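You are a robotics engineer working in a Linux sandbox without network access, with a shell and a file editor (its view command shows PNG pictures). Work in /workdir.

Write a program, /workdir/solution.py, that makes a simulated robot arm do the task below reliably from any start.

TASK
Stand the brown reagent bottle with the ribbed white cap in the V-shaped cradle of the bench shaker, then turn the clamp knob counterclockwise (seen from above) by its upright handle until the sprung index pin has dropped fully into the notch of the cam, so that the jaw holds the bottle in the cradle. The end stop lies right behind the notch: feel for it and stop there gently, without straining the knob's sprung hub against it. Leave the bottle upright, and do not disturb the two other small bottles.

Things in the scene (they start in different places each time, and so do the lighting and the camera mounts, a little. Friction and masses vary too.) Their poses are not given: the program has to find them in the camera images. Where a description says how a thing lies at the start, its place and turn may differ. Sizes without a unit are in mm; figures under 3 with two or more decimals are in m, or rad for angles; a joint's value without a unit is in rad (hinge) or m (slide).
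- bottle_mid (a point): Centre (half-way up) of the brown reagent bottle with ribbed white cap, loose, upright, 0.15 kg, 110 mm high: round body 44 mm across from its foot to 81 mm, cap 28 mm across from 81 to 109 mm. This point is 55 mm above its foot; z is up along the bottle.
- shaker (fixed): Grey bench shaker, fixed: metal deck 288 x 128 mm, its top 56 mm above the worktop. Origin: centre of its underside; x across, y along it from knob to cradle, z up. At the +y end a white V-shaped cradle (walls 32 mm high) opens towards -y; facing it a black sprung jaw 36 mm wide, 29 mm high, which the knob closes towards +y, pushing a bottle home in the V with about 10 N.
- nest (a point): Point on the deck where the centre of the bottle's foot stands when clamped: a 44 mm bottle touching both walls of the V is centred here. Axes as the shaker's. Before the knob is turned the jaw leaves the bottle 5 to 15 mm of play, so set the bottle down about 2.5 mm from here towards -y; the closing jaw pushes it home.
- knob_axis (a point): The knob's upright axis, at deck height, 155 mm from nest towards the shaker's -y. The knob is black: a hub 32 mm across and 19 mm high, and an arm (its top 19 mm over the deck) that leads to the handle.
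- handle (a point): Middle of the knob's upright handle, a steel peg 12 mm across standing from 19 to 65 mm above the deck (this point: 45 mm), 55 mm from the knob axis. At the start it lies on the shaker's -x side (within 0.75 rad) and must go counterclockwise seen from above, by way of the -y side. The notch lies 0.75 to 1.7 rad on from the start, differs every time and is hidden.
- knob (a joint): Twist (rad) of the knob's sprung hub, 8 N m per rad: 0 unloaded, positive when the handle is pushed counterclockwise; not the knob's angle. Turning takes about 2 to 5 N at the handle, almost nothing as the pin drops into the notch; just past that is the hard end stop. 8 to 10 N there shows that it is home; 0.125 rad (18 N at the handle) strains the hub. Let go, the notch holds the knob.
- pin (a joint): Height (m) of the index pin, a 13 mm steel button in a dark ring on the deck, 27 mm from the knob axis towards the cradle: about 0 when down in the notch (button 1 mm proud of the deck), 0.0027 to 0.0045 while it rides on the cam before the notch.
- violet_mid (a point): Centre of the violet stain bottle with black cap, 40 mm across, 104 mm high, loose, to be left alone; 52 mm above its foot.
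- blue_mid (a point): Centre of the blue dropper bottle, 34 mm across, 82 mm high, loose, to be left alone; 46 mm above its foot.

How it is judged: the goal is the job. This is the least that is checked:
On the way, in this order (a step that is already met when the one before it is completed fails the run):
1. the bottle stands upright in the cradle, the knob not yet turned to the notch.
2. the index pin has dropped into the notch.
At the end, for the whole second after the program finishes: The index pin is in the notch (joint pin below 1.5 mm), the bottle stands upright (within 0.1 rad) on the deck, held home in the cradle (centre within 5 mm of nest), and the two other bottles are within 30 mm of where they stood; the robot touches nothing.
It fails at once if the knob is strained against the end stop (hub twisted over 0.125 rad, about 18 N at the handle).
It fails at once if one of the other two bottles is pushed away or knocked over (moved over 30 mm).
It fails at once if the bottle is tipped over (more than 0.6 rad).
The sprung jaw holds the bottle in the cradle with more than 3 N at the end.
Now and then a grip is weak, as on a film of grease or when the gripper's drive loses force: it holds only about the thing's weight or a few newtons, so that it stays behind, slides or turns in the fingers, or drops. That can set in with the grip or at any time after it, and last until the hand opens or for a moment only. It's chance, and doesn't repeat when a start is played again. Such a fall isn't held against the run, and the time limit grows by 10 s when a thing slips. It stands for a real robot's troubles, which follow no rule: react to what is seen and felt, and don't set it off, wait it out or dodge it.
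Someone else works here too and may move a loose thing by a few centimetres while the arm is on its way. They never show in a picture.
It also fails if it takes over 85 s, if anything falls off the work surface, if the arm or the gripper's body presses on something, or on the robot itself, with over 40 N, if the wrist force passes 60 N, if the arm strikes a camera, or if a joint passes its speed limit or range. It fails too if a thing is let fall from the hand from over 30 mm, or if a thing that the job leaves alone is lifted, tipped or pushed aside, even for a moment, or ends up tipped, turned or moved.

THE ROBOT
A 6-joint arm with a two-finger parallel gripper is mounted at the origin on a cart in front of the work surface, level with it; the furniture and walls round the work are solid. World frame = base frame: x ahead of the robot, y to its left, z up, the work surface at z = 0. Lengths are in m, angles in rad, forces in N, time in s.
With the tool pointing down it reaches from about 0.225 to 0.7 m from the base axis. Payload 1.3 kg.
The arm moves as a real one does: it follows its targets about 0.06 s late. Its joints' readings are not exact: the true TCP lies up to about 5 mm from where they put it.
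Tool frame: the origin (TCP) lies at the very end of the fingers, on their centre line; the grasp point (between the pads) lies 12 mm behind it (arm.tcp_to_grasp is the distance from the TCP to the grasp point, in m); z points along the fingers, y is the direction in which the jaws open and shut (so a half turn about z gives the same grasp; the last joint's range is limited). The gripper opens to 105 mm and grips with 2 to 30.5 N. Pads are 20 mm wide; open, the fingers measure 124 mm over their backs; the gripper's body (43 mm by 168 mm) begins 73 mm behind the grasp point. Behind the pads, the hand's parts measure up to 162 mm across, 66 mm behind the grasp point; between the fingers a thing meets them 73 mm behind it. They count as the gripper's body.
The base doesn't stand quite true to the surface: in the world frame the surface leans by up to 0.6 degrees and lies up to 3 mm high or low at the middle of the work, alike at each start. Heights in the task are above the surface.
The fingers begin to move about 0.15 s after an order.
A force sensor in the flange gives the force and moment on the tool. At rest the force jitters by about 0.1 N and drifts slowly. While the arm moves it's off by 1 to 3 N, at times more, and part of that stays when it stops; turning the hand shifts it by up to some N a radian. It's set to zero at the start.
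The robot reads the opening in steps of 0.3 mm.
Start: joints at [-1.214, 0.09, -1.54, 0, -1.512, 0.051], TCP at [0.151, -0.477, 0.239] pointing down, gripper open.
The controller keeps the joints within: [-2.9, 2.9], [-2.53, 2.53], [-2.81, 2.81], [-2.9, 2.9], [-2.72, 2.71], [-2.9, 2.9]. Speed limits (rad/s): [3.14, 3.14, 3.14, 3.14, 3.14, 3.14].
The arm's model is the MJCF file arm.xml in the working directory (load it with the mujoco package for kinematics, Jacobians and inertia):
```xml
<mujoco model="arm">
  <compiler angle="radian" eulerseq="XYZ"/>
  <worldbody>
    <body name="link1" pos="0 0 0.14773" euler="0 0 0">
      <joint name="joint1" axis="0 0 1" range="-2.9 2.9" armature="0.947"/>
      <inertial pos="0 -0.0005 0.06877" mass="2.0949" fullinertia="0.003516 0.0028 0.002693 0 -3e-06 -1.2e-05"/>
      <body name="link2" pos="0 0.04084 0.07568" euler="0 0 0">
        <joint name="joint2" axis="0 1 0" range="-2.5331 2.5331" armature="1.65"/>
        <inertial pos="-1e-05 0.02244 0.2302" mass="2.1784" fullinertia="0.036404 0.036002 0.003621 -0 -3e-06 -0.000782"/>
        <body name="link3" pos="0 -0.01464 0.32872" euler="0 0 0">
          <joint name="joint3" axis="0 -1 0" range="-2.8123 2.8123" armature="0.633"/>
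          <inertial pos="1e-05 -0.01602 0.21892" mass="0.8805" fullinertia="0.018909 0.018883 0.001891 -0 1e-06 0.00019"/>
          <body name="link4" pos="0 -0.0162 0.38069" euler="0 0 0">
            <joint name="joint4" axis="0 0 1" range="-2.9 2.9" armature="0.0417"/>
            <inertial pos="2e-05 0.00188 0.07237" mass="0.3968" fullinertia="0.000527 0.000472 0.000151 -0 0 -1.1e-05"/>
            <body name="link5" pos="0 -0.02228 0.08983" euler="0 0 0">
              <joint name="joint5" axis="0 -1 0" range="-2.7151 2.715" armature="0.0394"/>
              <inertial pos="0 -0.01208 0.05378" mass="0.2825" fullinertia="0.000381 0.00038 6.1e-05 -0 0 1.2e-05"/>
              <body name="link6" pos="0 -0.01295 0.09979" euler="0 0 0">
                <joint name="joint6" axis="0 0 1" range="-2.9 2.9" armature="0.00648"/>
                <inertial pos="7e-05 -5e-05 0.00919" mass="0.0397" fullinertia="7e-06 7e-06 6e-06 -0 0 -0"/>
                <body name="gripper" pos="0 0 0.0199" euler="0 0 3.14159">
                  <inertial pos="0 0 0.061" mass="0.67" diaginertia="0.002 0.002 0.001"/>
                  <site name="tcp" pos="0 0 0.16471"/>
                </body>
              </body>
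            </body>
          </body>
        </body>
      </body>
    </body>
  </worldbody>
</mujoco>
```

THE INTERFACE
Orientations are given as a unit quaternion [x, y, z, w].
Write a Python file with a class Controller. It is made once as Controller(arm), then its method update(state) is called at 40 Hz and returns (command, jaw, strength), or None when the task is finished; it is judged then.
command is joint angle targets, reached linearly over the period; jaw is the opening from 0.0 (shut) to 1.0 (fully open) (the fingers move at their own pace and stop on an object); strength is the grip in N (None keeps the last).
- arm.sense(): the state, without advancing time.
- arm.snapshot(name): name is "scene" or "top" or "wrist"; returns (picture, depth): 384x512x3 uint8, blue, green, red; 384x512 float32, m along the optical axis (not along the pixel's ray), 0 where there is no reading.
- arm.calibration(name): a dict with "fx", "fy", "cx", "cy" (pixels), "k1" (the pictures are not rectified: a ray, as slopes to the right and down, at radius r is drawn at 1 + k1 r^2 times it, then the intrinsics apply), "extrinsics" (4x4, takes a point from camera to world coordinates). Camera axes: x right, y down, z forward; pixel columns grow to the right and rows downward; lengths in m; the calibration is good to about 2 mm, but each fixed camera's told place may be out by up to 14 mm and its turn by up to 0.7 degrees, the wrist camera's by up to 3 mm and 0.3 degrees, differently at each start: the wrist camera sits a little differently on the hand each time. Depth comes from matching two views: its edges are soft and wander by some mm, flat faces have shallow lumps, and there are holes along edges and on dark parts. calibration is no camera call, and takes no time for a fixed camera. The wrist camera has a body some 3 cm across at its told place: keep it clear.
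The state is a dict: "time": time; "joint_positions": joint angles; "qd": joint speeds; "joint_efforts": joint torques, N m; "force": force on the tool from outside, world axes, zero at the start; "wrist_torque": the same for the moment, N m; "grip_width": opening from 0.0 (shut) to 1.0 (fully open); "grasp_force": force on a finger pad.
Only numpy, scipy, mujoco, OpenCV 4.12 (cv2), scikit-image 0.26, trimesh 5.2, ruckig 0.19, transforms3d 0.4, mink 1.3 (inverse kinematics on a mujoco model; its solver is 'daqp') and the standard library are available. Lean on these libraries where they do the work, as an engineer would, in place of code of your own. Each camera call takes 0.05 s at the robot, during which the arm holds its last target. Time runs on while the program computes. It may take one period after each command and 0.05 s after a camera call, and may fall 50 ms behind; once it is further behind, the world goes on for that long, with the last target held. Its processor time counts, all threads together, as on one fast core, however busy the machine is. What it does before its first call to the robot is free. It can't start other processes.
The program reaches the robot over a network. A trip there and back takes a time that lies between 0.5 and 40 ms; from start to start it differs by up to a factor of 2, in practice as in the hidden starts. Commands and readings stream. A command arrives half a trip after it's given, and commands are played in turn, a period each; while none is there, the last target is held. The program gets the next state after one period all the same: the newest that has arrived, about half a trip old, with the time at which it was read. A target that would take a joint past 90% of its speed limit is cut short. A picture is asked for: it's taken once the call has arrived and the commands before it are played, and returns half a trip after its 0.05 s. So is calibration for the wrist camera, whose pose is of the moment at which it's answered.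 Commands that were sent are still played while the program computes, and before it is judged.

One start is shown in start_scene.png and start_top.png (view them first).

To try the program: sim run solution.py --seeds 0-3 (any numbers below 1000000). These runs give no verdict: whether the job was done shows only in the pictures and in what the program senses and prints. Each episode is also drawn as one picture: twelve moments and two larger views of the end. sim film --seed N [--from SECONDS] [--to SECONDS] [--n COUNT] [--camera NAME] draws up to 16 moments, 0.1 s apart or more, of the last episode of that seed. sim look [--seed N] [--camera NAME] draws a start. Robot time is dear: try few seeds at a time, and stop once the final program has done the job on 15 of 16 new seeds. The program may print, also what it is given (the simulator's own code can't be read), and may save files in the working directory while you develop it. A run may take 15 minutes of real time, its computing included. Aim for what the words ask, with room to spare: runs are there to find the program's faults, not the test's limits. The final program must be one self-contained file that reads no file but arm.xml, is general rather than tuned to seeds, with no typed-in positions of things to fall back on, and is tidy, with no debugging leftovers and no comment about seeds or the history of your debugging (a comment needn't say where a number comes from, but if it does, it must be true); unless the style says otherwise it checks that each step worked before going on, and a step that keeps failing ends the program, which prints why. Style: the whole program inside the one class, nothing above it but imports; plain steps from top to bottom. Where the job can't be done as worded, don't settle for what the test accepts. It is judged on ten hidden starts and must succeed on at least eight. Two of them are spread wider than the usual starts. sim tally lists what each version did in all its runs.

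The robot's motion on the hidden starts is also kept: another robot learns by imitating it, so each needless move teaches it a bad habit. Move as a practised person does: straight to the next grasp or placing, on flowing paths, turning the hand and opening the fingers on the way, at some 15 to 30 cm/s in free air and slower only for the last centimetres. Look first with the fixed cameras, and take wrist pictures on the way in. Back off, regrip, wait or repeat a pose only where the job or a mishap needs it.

View /workdir/start_scene.png

View /workdir/start_top.png

```bash
cd /workdir; ls -la; cat arm.xml | head -5; sim --help; sim run --help; sim look --help; sim film --help; nproc
```

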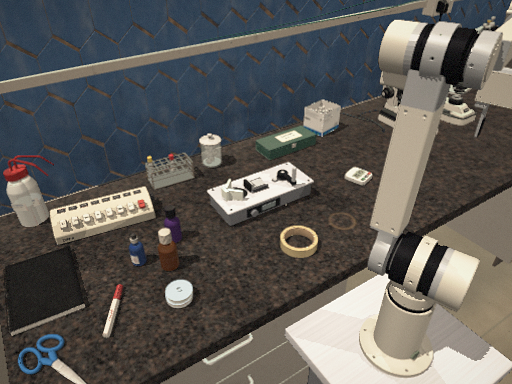

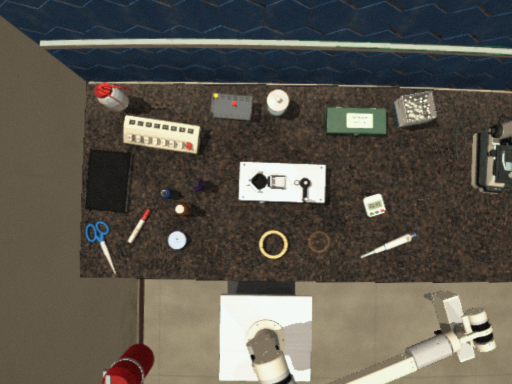

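```text
total 684
drwxr-xr-x  3 agent agent   4096 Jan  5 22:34 .
drwxr-xr-x 23 root  root    4096 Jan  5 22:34 ..
-rw-r--r--  1 agent agent   2062 Jan  1  1970 arm.xml
drwxr-xr-x  2 agent agent   4096 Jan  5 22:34 pics
-rw-r--r--  1 agent agent 359729 Jan  1  1970 start_scene.png
-rw-r--r--  1 agent agent 319700 Jan  1  1970 start_top.png
<mujoco model="arm">
  <compiler angle="radian" eulerseq="XYZ"/>
  <worldbody>
    <body name="link1" pos="0 0 0.14773" euler="0 0 0">
      <joint name="joint1" axis="0 0 1" range="-2.9 2.9" armature="0.947"/>
usage: sim [-h] {run,look,film,tally} ...

positional arguments:
  {run,look,film,tally}

options:
  -h, --help            show this help message and exit
usage: sim run [-h] [--seeds SEEDS] [--film] program

positional arguments:
  program

options:
  -h, --help     show this help message and exit
  --seeds SEEDS
  --film
usage: sim look [-h] [--seed SEED] [--camera CAMERA]

options:
  -h, --help       show this help message and exit
  --seed SEED
  --camera CAMERA
usage: sim film [-h] [--seed SEED] [--from START] [--to STOP] [--n N]
                [--camera CAMERA]

options:
  -h, --help       show this help message and exit
  --seed SEED
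  --from START
  --to STOP
  --n N
  --camera CAMERA
4
```

```bash
cd /workdir; mkdir -p data; cat > cap.py <<'E'
import numpy as np, pickle, time, os
class Controller:
    def __init__(self, arm):
        self.arm=arm
    def update(self, s):
        d={'state':s}
        for n in ['top','scene','wrist']:
            d[n]=self.arm.snapshot(n)+(self.arm.calibration(n),)
        k=len(os.listdir('/workdir/data'))
        tag='%.5f'%d['top'][2]['extrinsics'][0,3]
        pickle.dump(d,open('/workdir/data/s_%s.pkl'%tag,'wb'))
        print(tag, s, self.arm.tcp_to_grasp, [a for a in dir(self.arm) if a[0]!='_'])
        for n in ['top','scene','wrist']: print(n,d[n][2])
        return None
E
time sim run cap.py --seeds 0-7; ls data pics
```

```text
seed 0: ran (1.46 s)
  peaks (forces smoothed over 0.04 s; joint_speed as a share of its limit): {'wrist_N': 0.03, 'joint_speed': 0.0}
  printed:
    0.44612 {'time': 0.0, 'joint_positions': array([-1.21452763e+00,  9.09282239e-02, -1.54182660e+00,  1.28809318e-04,
           -1.51149965e+00,  5.04223077e-02]), 'qd': array([ 5.76859038e-04, -7.10661304e-04, -4.48726905e-05, -1.58598051e-03,
           -2.82795479e-03, -3.09630905e-04]), 'joint_efforts': array([-2.28638087e-02, -1.18382347e+01,  8.24829235e+00, -3.41459139e-01,
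           -1.55802382e-03,  2.52391556e-03]), 'force': array([0., 0., 0.]), 'wrist_torque': array([-5.79647586e-05, -8.15582672e-04,  4.93354440e-04]), 'grasp_force': 0.0, 'grip_width': 1.0009137635636778} 0.0115 ['IKError', 'calibration', 'sense', 'snapshot', 'tcp_to_grasp']
    top {'fx': 410.27521719361096, 'fy': 410.27521719361096, 'cx': 252.94536107285114, 'cy': 191.65950762342408, 'k1': -0.08775169986590584, 'extrinsics': array([[-0.00301189, -0.99851219,  0.05444565,  0.44611531],
           [-0.99998463,  0.00275393, -0.00481235,  0.06234832],
           [ 0.00465525, -0.05445931, -0.99850514,  1.40517354],
           [ 0.        ,  0.        ,  0.        ,  1.        ]])}
    scene {'fx': 401.06383961121736, 'fy': 401.06383961121736, 'cx': 247.07763059615593, 'cy': 193.24271589009706, 'k1': 0.014830327065972258, 'extrinsics': array([[-0.54347619, -0.48186132,  0.68734511, -0.25371705],
           [-0.83904052,  0.33659973, -0.42744781,  0.47403015],
           [-0.02538962, -0.8090181 , -0.58723511,  0.70994503],
           [ 0.        ,  0.        ,  0.        ,  1.        ]])}
    wrist {'fx': 373.91598259219677, 'fy': 373.91598259219677, 'cx': 258.97340455752646, 'cy': 190.95675731030795, 'k1': -0.11346853644380644, 'extrinsics': array([[-9.53205320e-01, -2.92492870e-01, -7.64692068e-02,
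             1.66648307e-01],
           [-3.02323558e-01,  9.22452561e-01,  2.40170229e-01,
            -5.39822312e-01],
           [ 2.91136134e-04,  2.52049982e-01, -9.67714174e-01,
             3.81621825e-01],
           [ 0.00000000e+00,  0.00000000e+00,  0.00000000e+00,
             1.00000000e+00]])}
seed 1: ran (1.45 s)
  peaks (forces smoothed over 0.04 s; joint_speed as a share of its limit): {'wrist_N': 0.03, 'joint_speed': 0.0}
  printed:
    0.43605 {'time': 0.0, 'joint_positions': array([-1.21449135e+00,  9.09614675e-02, -1.54187718e+00,  9.27022942e-05,
           -1.51148940e+00,  5.05182550e-02]), 'qd': array([-4.94323685e-04,  4.44478085e-05,  1.83592118e-04, -1.00576170e-03,
            1.52812361e-04,  1.04195570e-03]), 'joint_efforts': array([-2.14937190e-02, -1.18465196e+01,  8.25141937e+00, -3.40520862e-01,
            5.42364849e-03,  5.88026067e-03]), 'force': array([0., 0., 0.]), 'wrist_torque': array([0.00945307, 0.00630168, 0.00356202]), 'grasp_force': 0.0, 'grip_width': 1.0009137635636778} 0.0115 ['IKError', 'calibration', 'sense', 'snapshot', 'tcp_to_grasp']
    top {'fx': 410.27521719361096, 'fy': 410.27521719361096, 'cx': 252.94536107285114, 'cy': 191.65950762342408, 'k1': -0.08775169986590584, 'extrinsics': array([[-0.01903943, -0.99935042,  0.03059805,  0.43605478],
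           [-0.99980841,  0.01889124, -0.00512484,  0.05463554],
           [ 0.00454347, -0.03068976, -0.99951863,  1.39431422],
           [ 0.        ,  0.        ,  0.        ,  1.        ]])}
    scene {'fx': 401.06383961121736, 'fy': 401.06383961121736, 'cx': 247.07763059615593, 'cy': 193.24271589009706, 'k1': 0.014830327065972258, 'extrinsics': array([[-0.50401763, -0.49816948,  0.70554476, -0.23405864],
           [-0.86365742,  0.29815294, -0.40644887,  0.49473245],
           [-0.00787982, -0.81420636, -0.5805221 ,  0.70497622],
           [ 0.        ,  0.        ,  0.        ,  1.        ]])}
    wrist {'fx': 373.91598259219677, 'fy': 373.91598259219677, 'cx': 258.97340455752646, 'cy': 190.95675731030795, 'k1': -0.11346853644380644, 'extrinsics': array([[-9.53205421e-01, -2.92492606e-01, -7.64689537e-02,
             1.66648648e-01],
           [-3.02323239e-01,  9.22452463e-01,  2.40171008e-01,
            -5.39822162e-01],
           [ 2.90730619e-04,  2.52050649e-01, -9.67714000e-01,
             3.81620234e-01],
           [ 0.00000000e+00,  0.00000000e+00,  0.00000000e+00,
             1.00000000e+00]])}
seed 2: ran (1.45 s)
  peaks (forces smoothed over 0.04 s; joint_speed as a share of its limit): {'wrist_N': 0.03, 'joint_speed': 0.0}
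  printed:
    0.42914 {'time': 0.0, 'joint_positions': array([-1.21444253e+00,  9.09627091e-02, -1.54185385e+00,  1.25426647e-04,
           -1.51152887e+00,  5.05473567e-02]), 'qd': array([-0.00068749, -0.00092268,  0.0024914 , -0.0003824 , -0.00059776,
           -0.00144863]), 'joint_efforts': array([-2.28411118e-02, -1.18520888e+01,  8.24804544e+00, -3.41585091e-01,
           -9.84734865e-04, -4.55440283e-03]), 'force': array([0., 0., 0.]), 'wrist_torque': array([-0.00014512,  0.00137332,  0.00103561]), 'grasp_force': 0.0, 'grip_width': 1.0009137635636778} 0.0115 ['IKError', 'calibration', 'sense', 'snapshot', 'tcp_to_grasp']
    top {'fx': 410.27521719361096, 'fy': 410.27521719361096, 'cx': 252.94536107285114, 'cy': 191.65950762342408, 'k1': -0.08775169986590584, 'extrinsics': array([[-3.06640866e-02, -9.97947765e-01,  5.62136285e-02,
             4.29139597e-01],
           [-9.99525875e-01,  3.07719633e-02,  1.05426464e-03,
             4.34317239e-02],
           [-2.78190475e-03, -5.61546481e-02, -9.98418207e-01,
             1.43212882e+00],
           [ 0.00000000e+00,  0.00000000e+00,  0.00000000e+00,
             1.00000000e+00]])}
    scene {'fx': 401.06383961121736, 'fy': 401.06383961121736, 'cx': 247.07763059615593, 'cy': 193.24271589009706, 'k1': 0.014830327065972258, 'extrinsics': array([[-0.51438404, -0.50226028,  0.69508537, -0.26094891],
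           [-0.85755013,  0.30514276, -0.41412036,  0.48017845],
           [-0.00410406, -0.80908745, -0.58767393,  0.71054333],
           [ 0.        ,  0.        ,  0.        ,  1.        ]])}
    wrist {'fx': 373.91598259219677, 'fy': 373.91598259219677, 'cx': 258.97340455752646, 'cy': 190.95675731030795, 'k1': -0.11346853644380644, 'extrinsics': array([[-9.53205421e-01, -2.92492606e-01, -7.64689537e-02,
             1.66647614e-01],
           [-3.02323239e-01,  9.22452463e-01,  2.40171008e-01,
            -5.39823603e-01],
           [ 2.90730619e-04,  2.52050649e-01, -9.67714000e-01,
             3.81619764e-01],
           [ 0.00000000e+00,  0.00000000e+00,  0.00000000e+00,
             1.00000000e+00]])}
seed 3: ran (1.46 s)
  peaks (forces smoothed over 0.04 s; joint_speed as a share of its limit): {'wrist_N': 0.03, 'joint_speed': 0.0}
  printed:
    0.44349 {'time': 0.0, 'joint_positions': array([-1.21447771e+00,  9.09561822e-02, -1.54189008e+00,  1.21304337e-04,
           -1.51144058e+00,  5.04991417e-02]), 'qd': array([-9.42591486e-04,  5.45339567e-04,  1.67587494e-03, -7.40555496e-05,
           -1.84236449e-03, -1.08486808e-03]), 'joint_efforts': array([-2.81291006e-02, -1.18614457e+01,  8.24662207e+00, -3.34496872e-01,
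            1.99668028e-03, -9.09347878e-04]), 'force': array([0., 0., 0.]), 'wrist_torque': array([-0.00744187,  0.0011656 ,  0.00567313]), 'grasp_force': 0.0, 'grip_width': 1.0009137635636778} 0.0115 ['IKError', 'calibration', 'sense', 'snapshot', 'tcp_to_grasp']
    top {'fx': 410.27521719361096, 'fy': 410.27521719361096, 'cx': 252.94536107285114, 'cy': 191.65950762342408, 'k1': -0.08775169986590584, 'extrinsics': array([[-0.01222764, -0.99919216,  0.03828192,  0.44349469],
           [-0.9999108 ,  0.01201276, -0.00583823,  0.04347754],
           [ 0.00537365, -0.03834989, -0.99924992,  1.42543376],
           [ 0.        ,  0.        ,  0.        ,  1.        ]])}
    scene {'fx': 401.06383961121736, 'fy': 401.06383961121736, 'cx': 247.07763059615593, 'cy': 193.24271589009706, 'k1': 0.014830327065972258, 'extrinsics': array([[-0.49012629, -0.51435314,  0.70371661, -0.24881854],
           [-0.87137211,  0.26868918, -0.41050795,  0.49368013],
           [ 0.02206501, -0.81439976, -0.57988461,  0.71539846],
           [ 0.        ,  0.        ,  0.        ,  1.        ]])}
    wrist {'fx': 373.91598259219677, 'fy': 373.91598259219677, 'cx': 258.97340455752646, 'cy': 190.95675731030795, 'k1': -0.11346853644380644, 'extrinsics': array([[-9.53205320e-01, -2.92492870e-01, -7.64692068e-02,
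             1.66648036e-01],
           [-3.02323558e-01,  9.22452561e-01,  2.40170229e-01,
            -5.39822894e-01],
           [ 2.91136134e-04,  2.52049982e-01, -9.67714174e-01,
             3.81620998e-01],
           [ 0.00000000e+00,  0.00000000e+00,  0.00000000e+00,
             1.00000000e+00]])}
seed 4: ran (1.46 s)
  peaks (forces smoothed over 0.04 s; joint_speed as a share of its limit): {'wrist_N': 0.03, 'joint_speed': 0.0}
  printed:
    0.43992 {'time': 0.0, 'joint_positions': array([-1.21448281e+00,  9.09629946e-02, -1.54186410e+00,  1.50390351e-04,
           -1.51148184e+00,  5.04966690e-02]), 'qd': array([-3.67037208e-04,  1.38193330e-04,  1.06575730e-03, -1.63272557e-03,
           -2.25130418e-03,  5.88380263e-05]), 'joint_efforts': array([-2.39429549e-02, -1.18569910e+01,  8.24659377e+00, -3.39079596e-01,
           -6.63503693e-03, -3.46067804e-03]), 'force': array([0., 0., 0.]), 'wrist_torque': array([ 0.00132013, -0.00246908,  0.0115541 ]), 'grasp_force': 0.0, 'grip_width': 1.0009137635636778} 0.0115 ['IKError', 'calibration', 'sense', 'snapshot', 'tcp_to_grasp']
    top {'fx': 410.27521719361096, 'fy': 410.27521719361096, 'cx': 252.94536107285114, 'cy': 191.65950762342408, 'k1': -0.08775169986590584, 'extrinsics': array([[-0.03822699, -0.99765776,  0.0567247 ,  0.43992187],
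           [-0.9992264 ,  0.03763906, -0.0113975 ,  0.05165409],
           [ 0.00923574, -0.05711651, -0.9983248 ,  1.38744733],
           [ 0.        ,  0.        ,  0.        ,  1.        ]])}
    scene {'fx': 401.06383961121736, 'fy': 401.06383961121736, 'cx': 247.07763059615593, 'cy': 193.24271589009706, 'k1': 0.014830327065972258, 'extrinsics': array([[-0.51783193, -0.51243383,  0.68502676, -0.24328221],
           [-0.85543444,  0.30168719, -0.42097121,  0.50213596],
           [ 0.00905609, -0.80398782, -0.59457681,  0.73371212],
           [ 0.        ,  0.        ,  0.        ,  1.        ]])}
    wrist {'fx': 373.91598259219677, 'fy': 373.91598259219677, 'cx': 258.97340455752646, 'cy': 190.95675731030795, 'k1': -0.11346853644380644, 'extrinsics': array([[-9.53205320e-01, -2.92492870e-01, -7.64692068e-02,
             1.66649151e-01],
           [-3.02323558e-01,  9.22452561e-01,  2.40170229e-01,
            -5.39821634e-01],
           [ 2.91136134e-04,  2.52049982e-01, -9.67714174e-01,
             3.81620513e-01],
           [ 0.00000000e+00,  0.00000000e+00,  0.00000000e+00,
             1.00000000e+00]])}
seed 5: ran (1.46 s)
  peaks (forces smoothed over 0.04 s; joint_speed as a share of its limit): {'wrist_N': 0.03, 'joint_speed': 0.0}
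  printed:
    0.41668 {'time': 0.0, 'joint_positions': array([-1.21447498e+00,  9.09245315e-02, -1.54187353e+00,  6.59867892e-05,
           -1.51147495e+00,  5.04510899e-02]), 'qd': array([ 0.00022317,  0.00140619,  0.00075117, -0.00232385, -0.00105895,
           -0.00033399]), 'joint_efforts': array([-2.33180097e-02, -1.18685706e+01,  8.24026553e+00, -3.36167558e-01,
           -8.33076632e-03,  2.93813655e-03]), 'force': array([0., 0., 0.]), 'wrist_torque': array([-0.01111956, -0.00391087, -0.00094865]), 'grasp_force': 0.0, 'grip_width': 1.0009137635636778} 0.0115 ['IKError', 'calibration', 'sense', 'snapshot', 'tcp_to_grasp']
    top {'fx': 410.27521719361096, 'fy': 410.27521719361096, 'cx': 252.94536107285114, 'cy': 191.65950762342408, 'k1': -0.08775169986590584, 'extrinsics': array([[-0.02529125, -0.99759203,  0.06457931,  0.41668325],
           [-0.99965972,  0.02482511, -0.00801044,  0.05051436],
           [ 0.00638796, -0.06475992, -0.99788043,  1.4196881 ],
           [ 0.        ,  0.        ,  0.        ,  1.        ]])}
    scene {'fx': 401.06383961121736, 'fy': 401.06383961121736, 'cx': 247.07763059615593, 'cy': 193.24271589009706, 'k1': 0.014830327065972258, 'extrinsics': array([[-0.50832042, -0.47659384,  0.7172647 , -0.24298562],
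           [-0.8611515 ,  0.28647048, -0.41994375,  0.50673884],
           [-0.00533255, -0.83113956, -0.5560383 ,  0.70781367],
           [ 0.        ,  0.        ,  0.        ,  1.        ]])}
    wrist {'fx': 373.91598259219677, 'fy': 373.91598259219677, 'cx': 258.97340455752646, 'cy': 190.95675731030795, 'k1': -0.11346853644380644, 'extrinsics': array([[-9.53205320e-01, -2.92492870e-01, -7.64692068e-02,
             1.66647333e-01],
           [-3.02323558e-01,  9.22452561e-01,  2.40170229e-01,
            -5.39823816e-01],
           [ 2.91136134e-04,  2.52049982e-01, -9.67714174e-01,
             3.81620878e-01],
           [ 0.00000000e+00,  0.00000000e+00,  0.00000000e+00,
             1.00000000e+00]])}
seed 6: ran (1.46 s)
  peaks (forces smoothed over 0.04 s; joint_speed as a share of its limit): {'wrist_N': 0.03, 'joint_speed': 0.0}
  printed:
    0.42089 {'time': 0.0, 'joint_positions': array([-1.21453089e+00,  9.09185736e-02, -1.54187484e+00,  1.05742374e-04,
           -1.51154092e+00,  5.05410956e-02]), 'qd': array([-0.00103513,  0.0011069 ,  0.00162047, -0.00175503, -0.00203261,
            0.0001744 ]), 'joint_efforts': array([-2.59075904e-02, -1.18576578e+01,  8.24762742e+00, -3.33158798e-01,
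            5.06186202e-03,  2.82186998e-03]), 'force': array([0., 0., 0.]), 'wrist_torque': array([ 0.00137534, -0.00744139,  0.00513111]), 'grasp_force': 0.0, 'grip_width': 1.0009137635636778} 0.0115 ['IKError', 'calibration', 'sense', 'snapshot', 'tcp_to_grasp']
    top {'fx': 410.27521719361096, 'fy': 410.27521719361096, 'cx': 252.94536107285114, 'cy': 191.65950762342408, 'k1': -0.08775169986590584, 'extrinsics': array([[ 0.02701398, -0.99822191,  0.05313446,  0.42089052],
           [-0.99962358, -0.0272302 , -0.00334947,  0.03381354],
           [ 0.00479037, -0.05302397, -0.99858175,  1.42639594],
           [ 0.        ,  0.        ,  0.        ,  1.        ]])}
    scene {'fx': 401.06383961121736, 'fy': 401.06383961121736, 'cx': 247.07763059615593, 'cy': 193.24271589009706, 'k1': 0.014830327065972258, 'extrinsics': array([[-0.52751506, -0.48218348,  0.69944761, -0.23423594],
           [-0.84929213,  0.31943011, -0.42031807,  0.50873405],
           [-0.0207542 , -0.81575946, -0.57801883,  0.73412649],
           [ 0.        ,  0.        ,  0.        ,  1.        ]])}
    wrist {'fx': 373.91598259219677, 'fy': 373.91598259219677, 'cx': 258.97340455752646, 'cy': 190.95675731030795, 'k1': -0.11346853644380644, 'extrinsics': array([[-9.53205320e-01, -2.92492870e-01, -7.64692068e-02,
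             1.66648528e-01],
           [-3.02323558e-01,  9.22452561e-01,  2.40170229e-01,
            -5.39822369e-01],
           [ 2.91136134e-04,  2.52049982e-01, -9.67714174e-01,
             3.81620675e-01],
           [ 0.00000000e+00,  0.00000000e+00,  0.00000000e+00,
             1.00000000e+00]])}
seed 7: ran (1.46 s)
  peaks (forces smoothed over 0.04 s; joint_speed as a share of its limit): {'wrist_N': 0.03, 'joint_speed': 0.0}
  printed:
    0.43537 {'time': 0.0, 'joint_positions': array([-1.21451759e+00,  9.09642318e-02, -1.54188257e+00,  5.20565957e-05,
           -1.51148154e+00,  5.04628367e-02]), 'qd': array([-0.00081544, -0.0001701 ,  0.0015882 , -0.00080179, -0.00025192,
           -0.00120502]), 'joint_efforts': array([-2.41070097e-02, -1.18505345e+01,  8.24250644e+00, -3.27133437e-01,
           -5.82586852e-03, -8.78973097e-03]), 'force': array([0., 0., 0.]), 'wrist_torque': array([ 0.00876911, -0.00305654, -0.00809656]), 'grasp_force': 0.0, 'grip_width': 1.0009137635636778} 0.0115 ['IKError', 'calibration', 'sense', 'snapshot', 'tcp_to_grasp']
    top {'fx': 410.27521719361096, 'fy': 410.27521719361096, 'cx': 252.94536107285114, 'cy': 191.65950762342408, 'k1': -0.08775169986590584, 'extrinsics': array([[-0.01248087, -0.99897155,  0.04358977,  0.43536994],
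           [-0.99945196,  0.01112649, -0.03117656,  0.05932846],
           [ 0.03065949, -0.04395499, -0.99856294,  1.39308487],
           [ 0.        ,  0.        ,  0.        ,  1.        ]])}
    scene {'fx': 401.06383961121736, 'fy': 401.06383961121736, 'cx': 247.07763059615593, 'cy': 193.24271589009706, 'k1': 0.014830327065972258, 'extrinsics': array([[-0.51882683, -0.46935424,  0.71451055, -0.26974512],
           [-0.85480545,  0.29581691, -0.4263801 ,  0.48727208],
           [-0.011241  , -0.83198495, -0.55468431,  0.70172995],
           [ 0.        ,  0.        ,  0.        ,  1.        ]])}
    wrist {'fx': 373.91598259219677, 'fy': 373.91598259219677, 'cx': 258.97340455752646, 'cy': 190.95675731030795, 'k1': -0.11346853644380644, 'extrinsics': array([[-9.53205320e-01, -2.92492870e-01, -7.64692068e-02,
             1.66649503e-01],
           [-3.02323558e-01,  9.22452561e-01,  2.40170229e-01,
            -5.39821616e-01],
           [ 2.91136134e-04,  2.52049982e-01, -9.67714174e-01,
             3.81619076e-01],
           [ 0.00000000e+00,  0.00000000e+00,  0.00000000e+00,
             1.00000000e+00]])}
8 run
data:
s_0.41668.pkl
s_0.42089.pkl
s_0.42914.pkl
s_0.43537.pkl
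s_0.43605.pkl
s_0.43992.pkl
s_0.44349.pkl
s_0.44612.pkl

pics:

real	0m7.239s
user	0m0.020s
sys	0m0.000s
```

```bash
cd /workdir; i=0; for t in 0.44612 0.43605 0.42914 0.44349 0.43992 0.41668 0.42089 0.43537; do mv data/s_$t.pkl data/s$i.pkl; i=$((i+1)); done
cat > mont.py <<'E'
import pickle,cv2,numpy as np
for cam in ['top','scene']:
    ims=[pickle.load(open(f'data/s{i}.pkl','rb'))[cam][0] for i in range(8)]
    if cam=='top': ims=[cv2.resize(i[60:300,60:480],None,fx=2,fy=2,interpolation=cv2.INTER_CUBIC) for i in ims]
    else: ims=[cv2.resize(i[80:340,0:420],None,fx=2,fy=2,interpolation=cv2.INTER_CUBIC) for i in ims]
    cv2.imwrite(f'pics/m_{cam}.png',np.vstack([np.hstack(ims[k:k+2]) for k in range(0,8,2)]))
E
python3 mont.py; ls . pics
```

View /workdir/pics/m_top.png

View /workdir/pics/m_scene.png

```text
.:
arm.xml
cap.py
data
mont.py
pics
start_scene.png
start_top.png

pics:
m_scene.png
m_top.png
```

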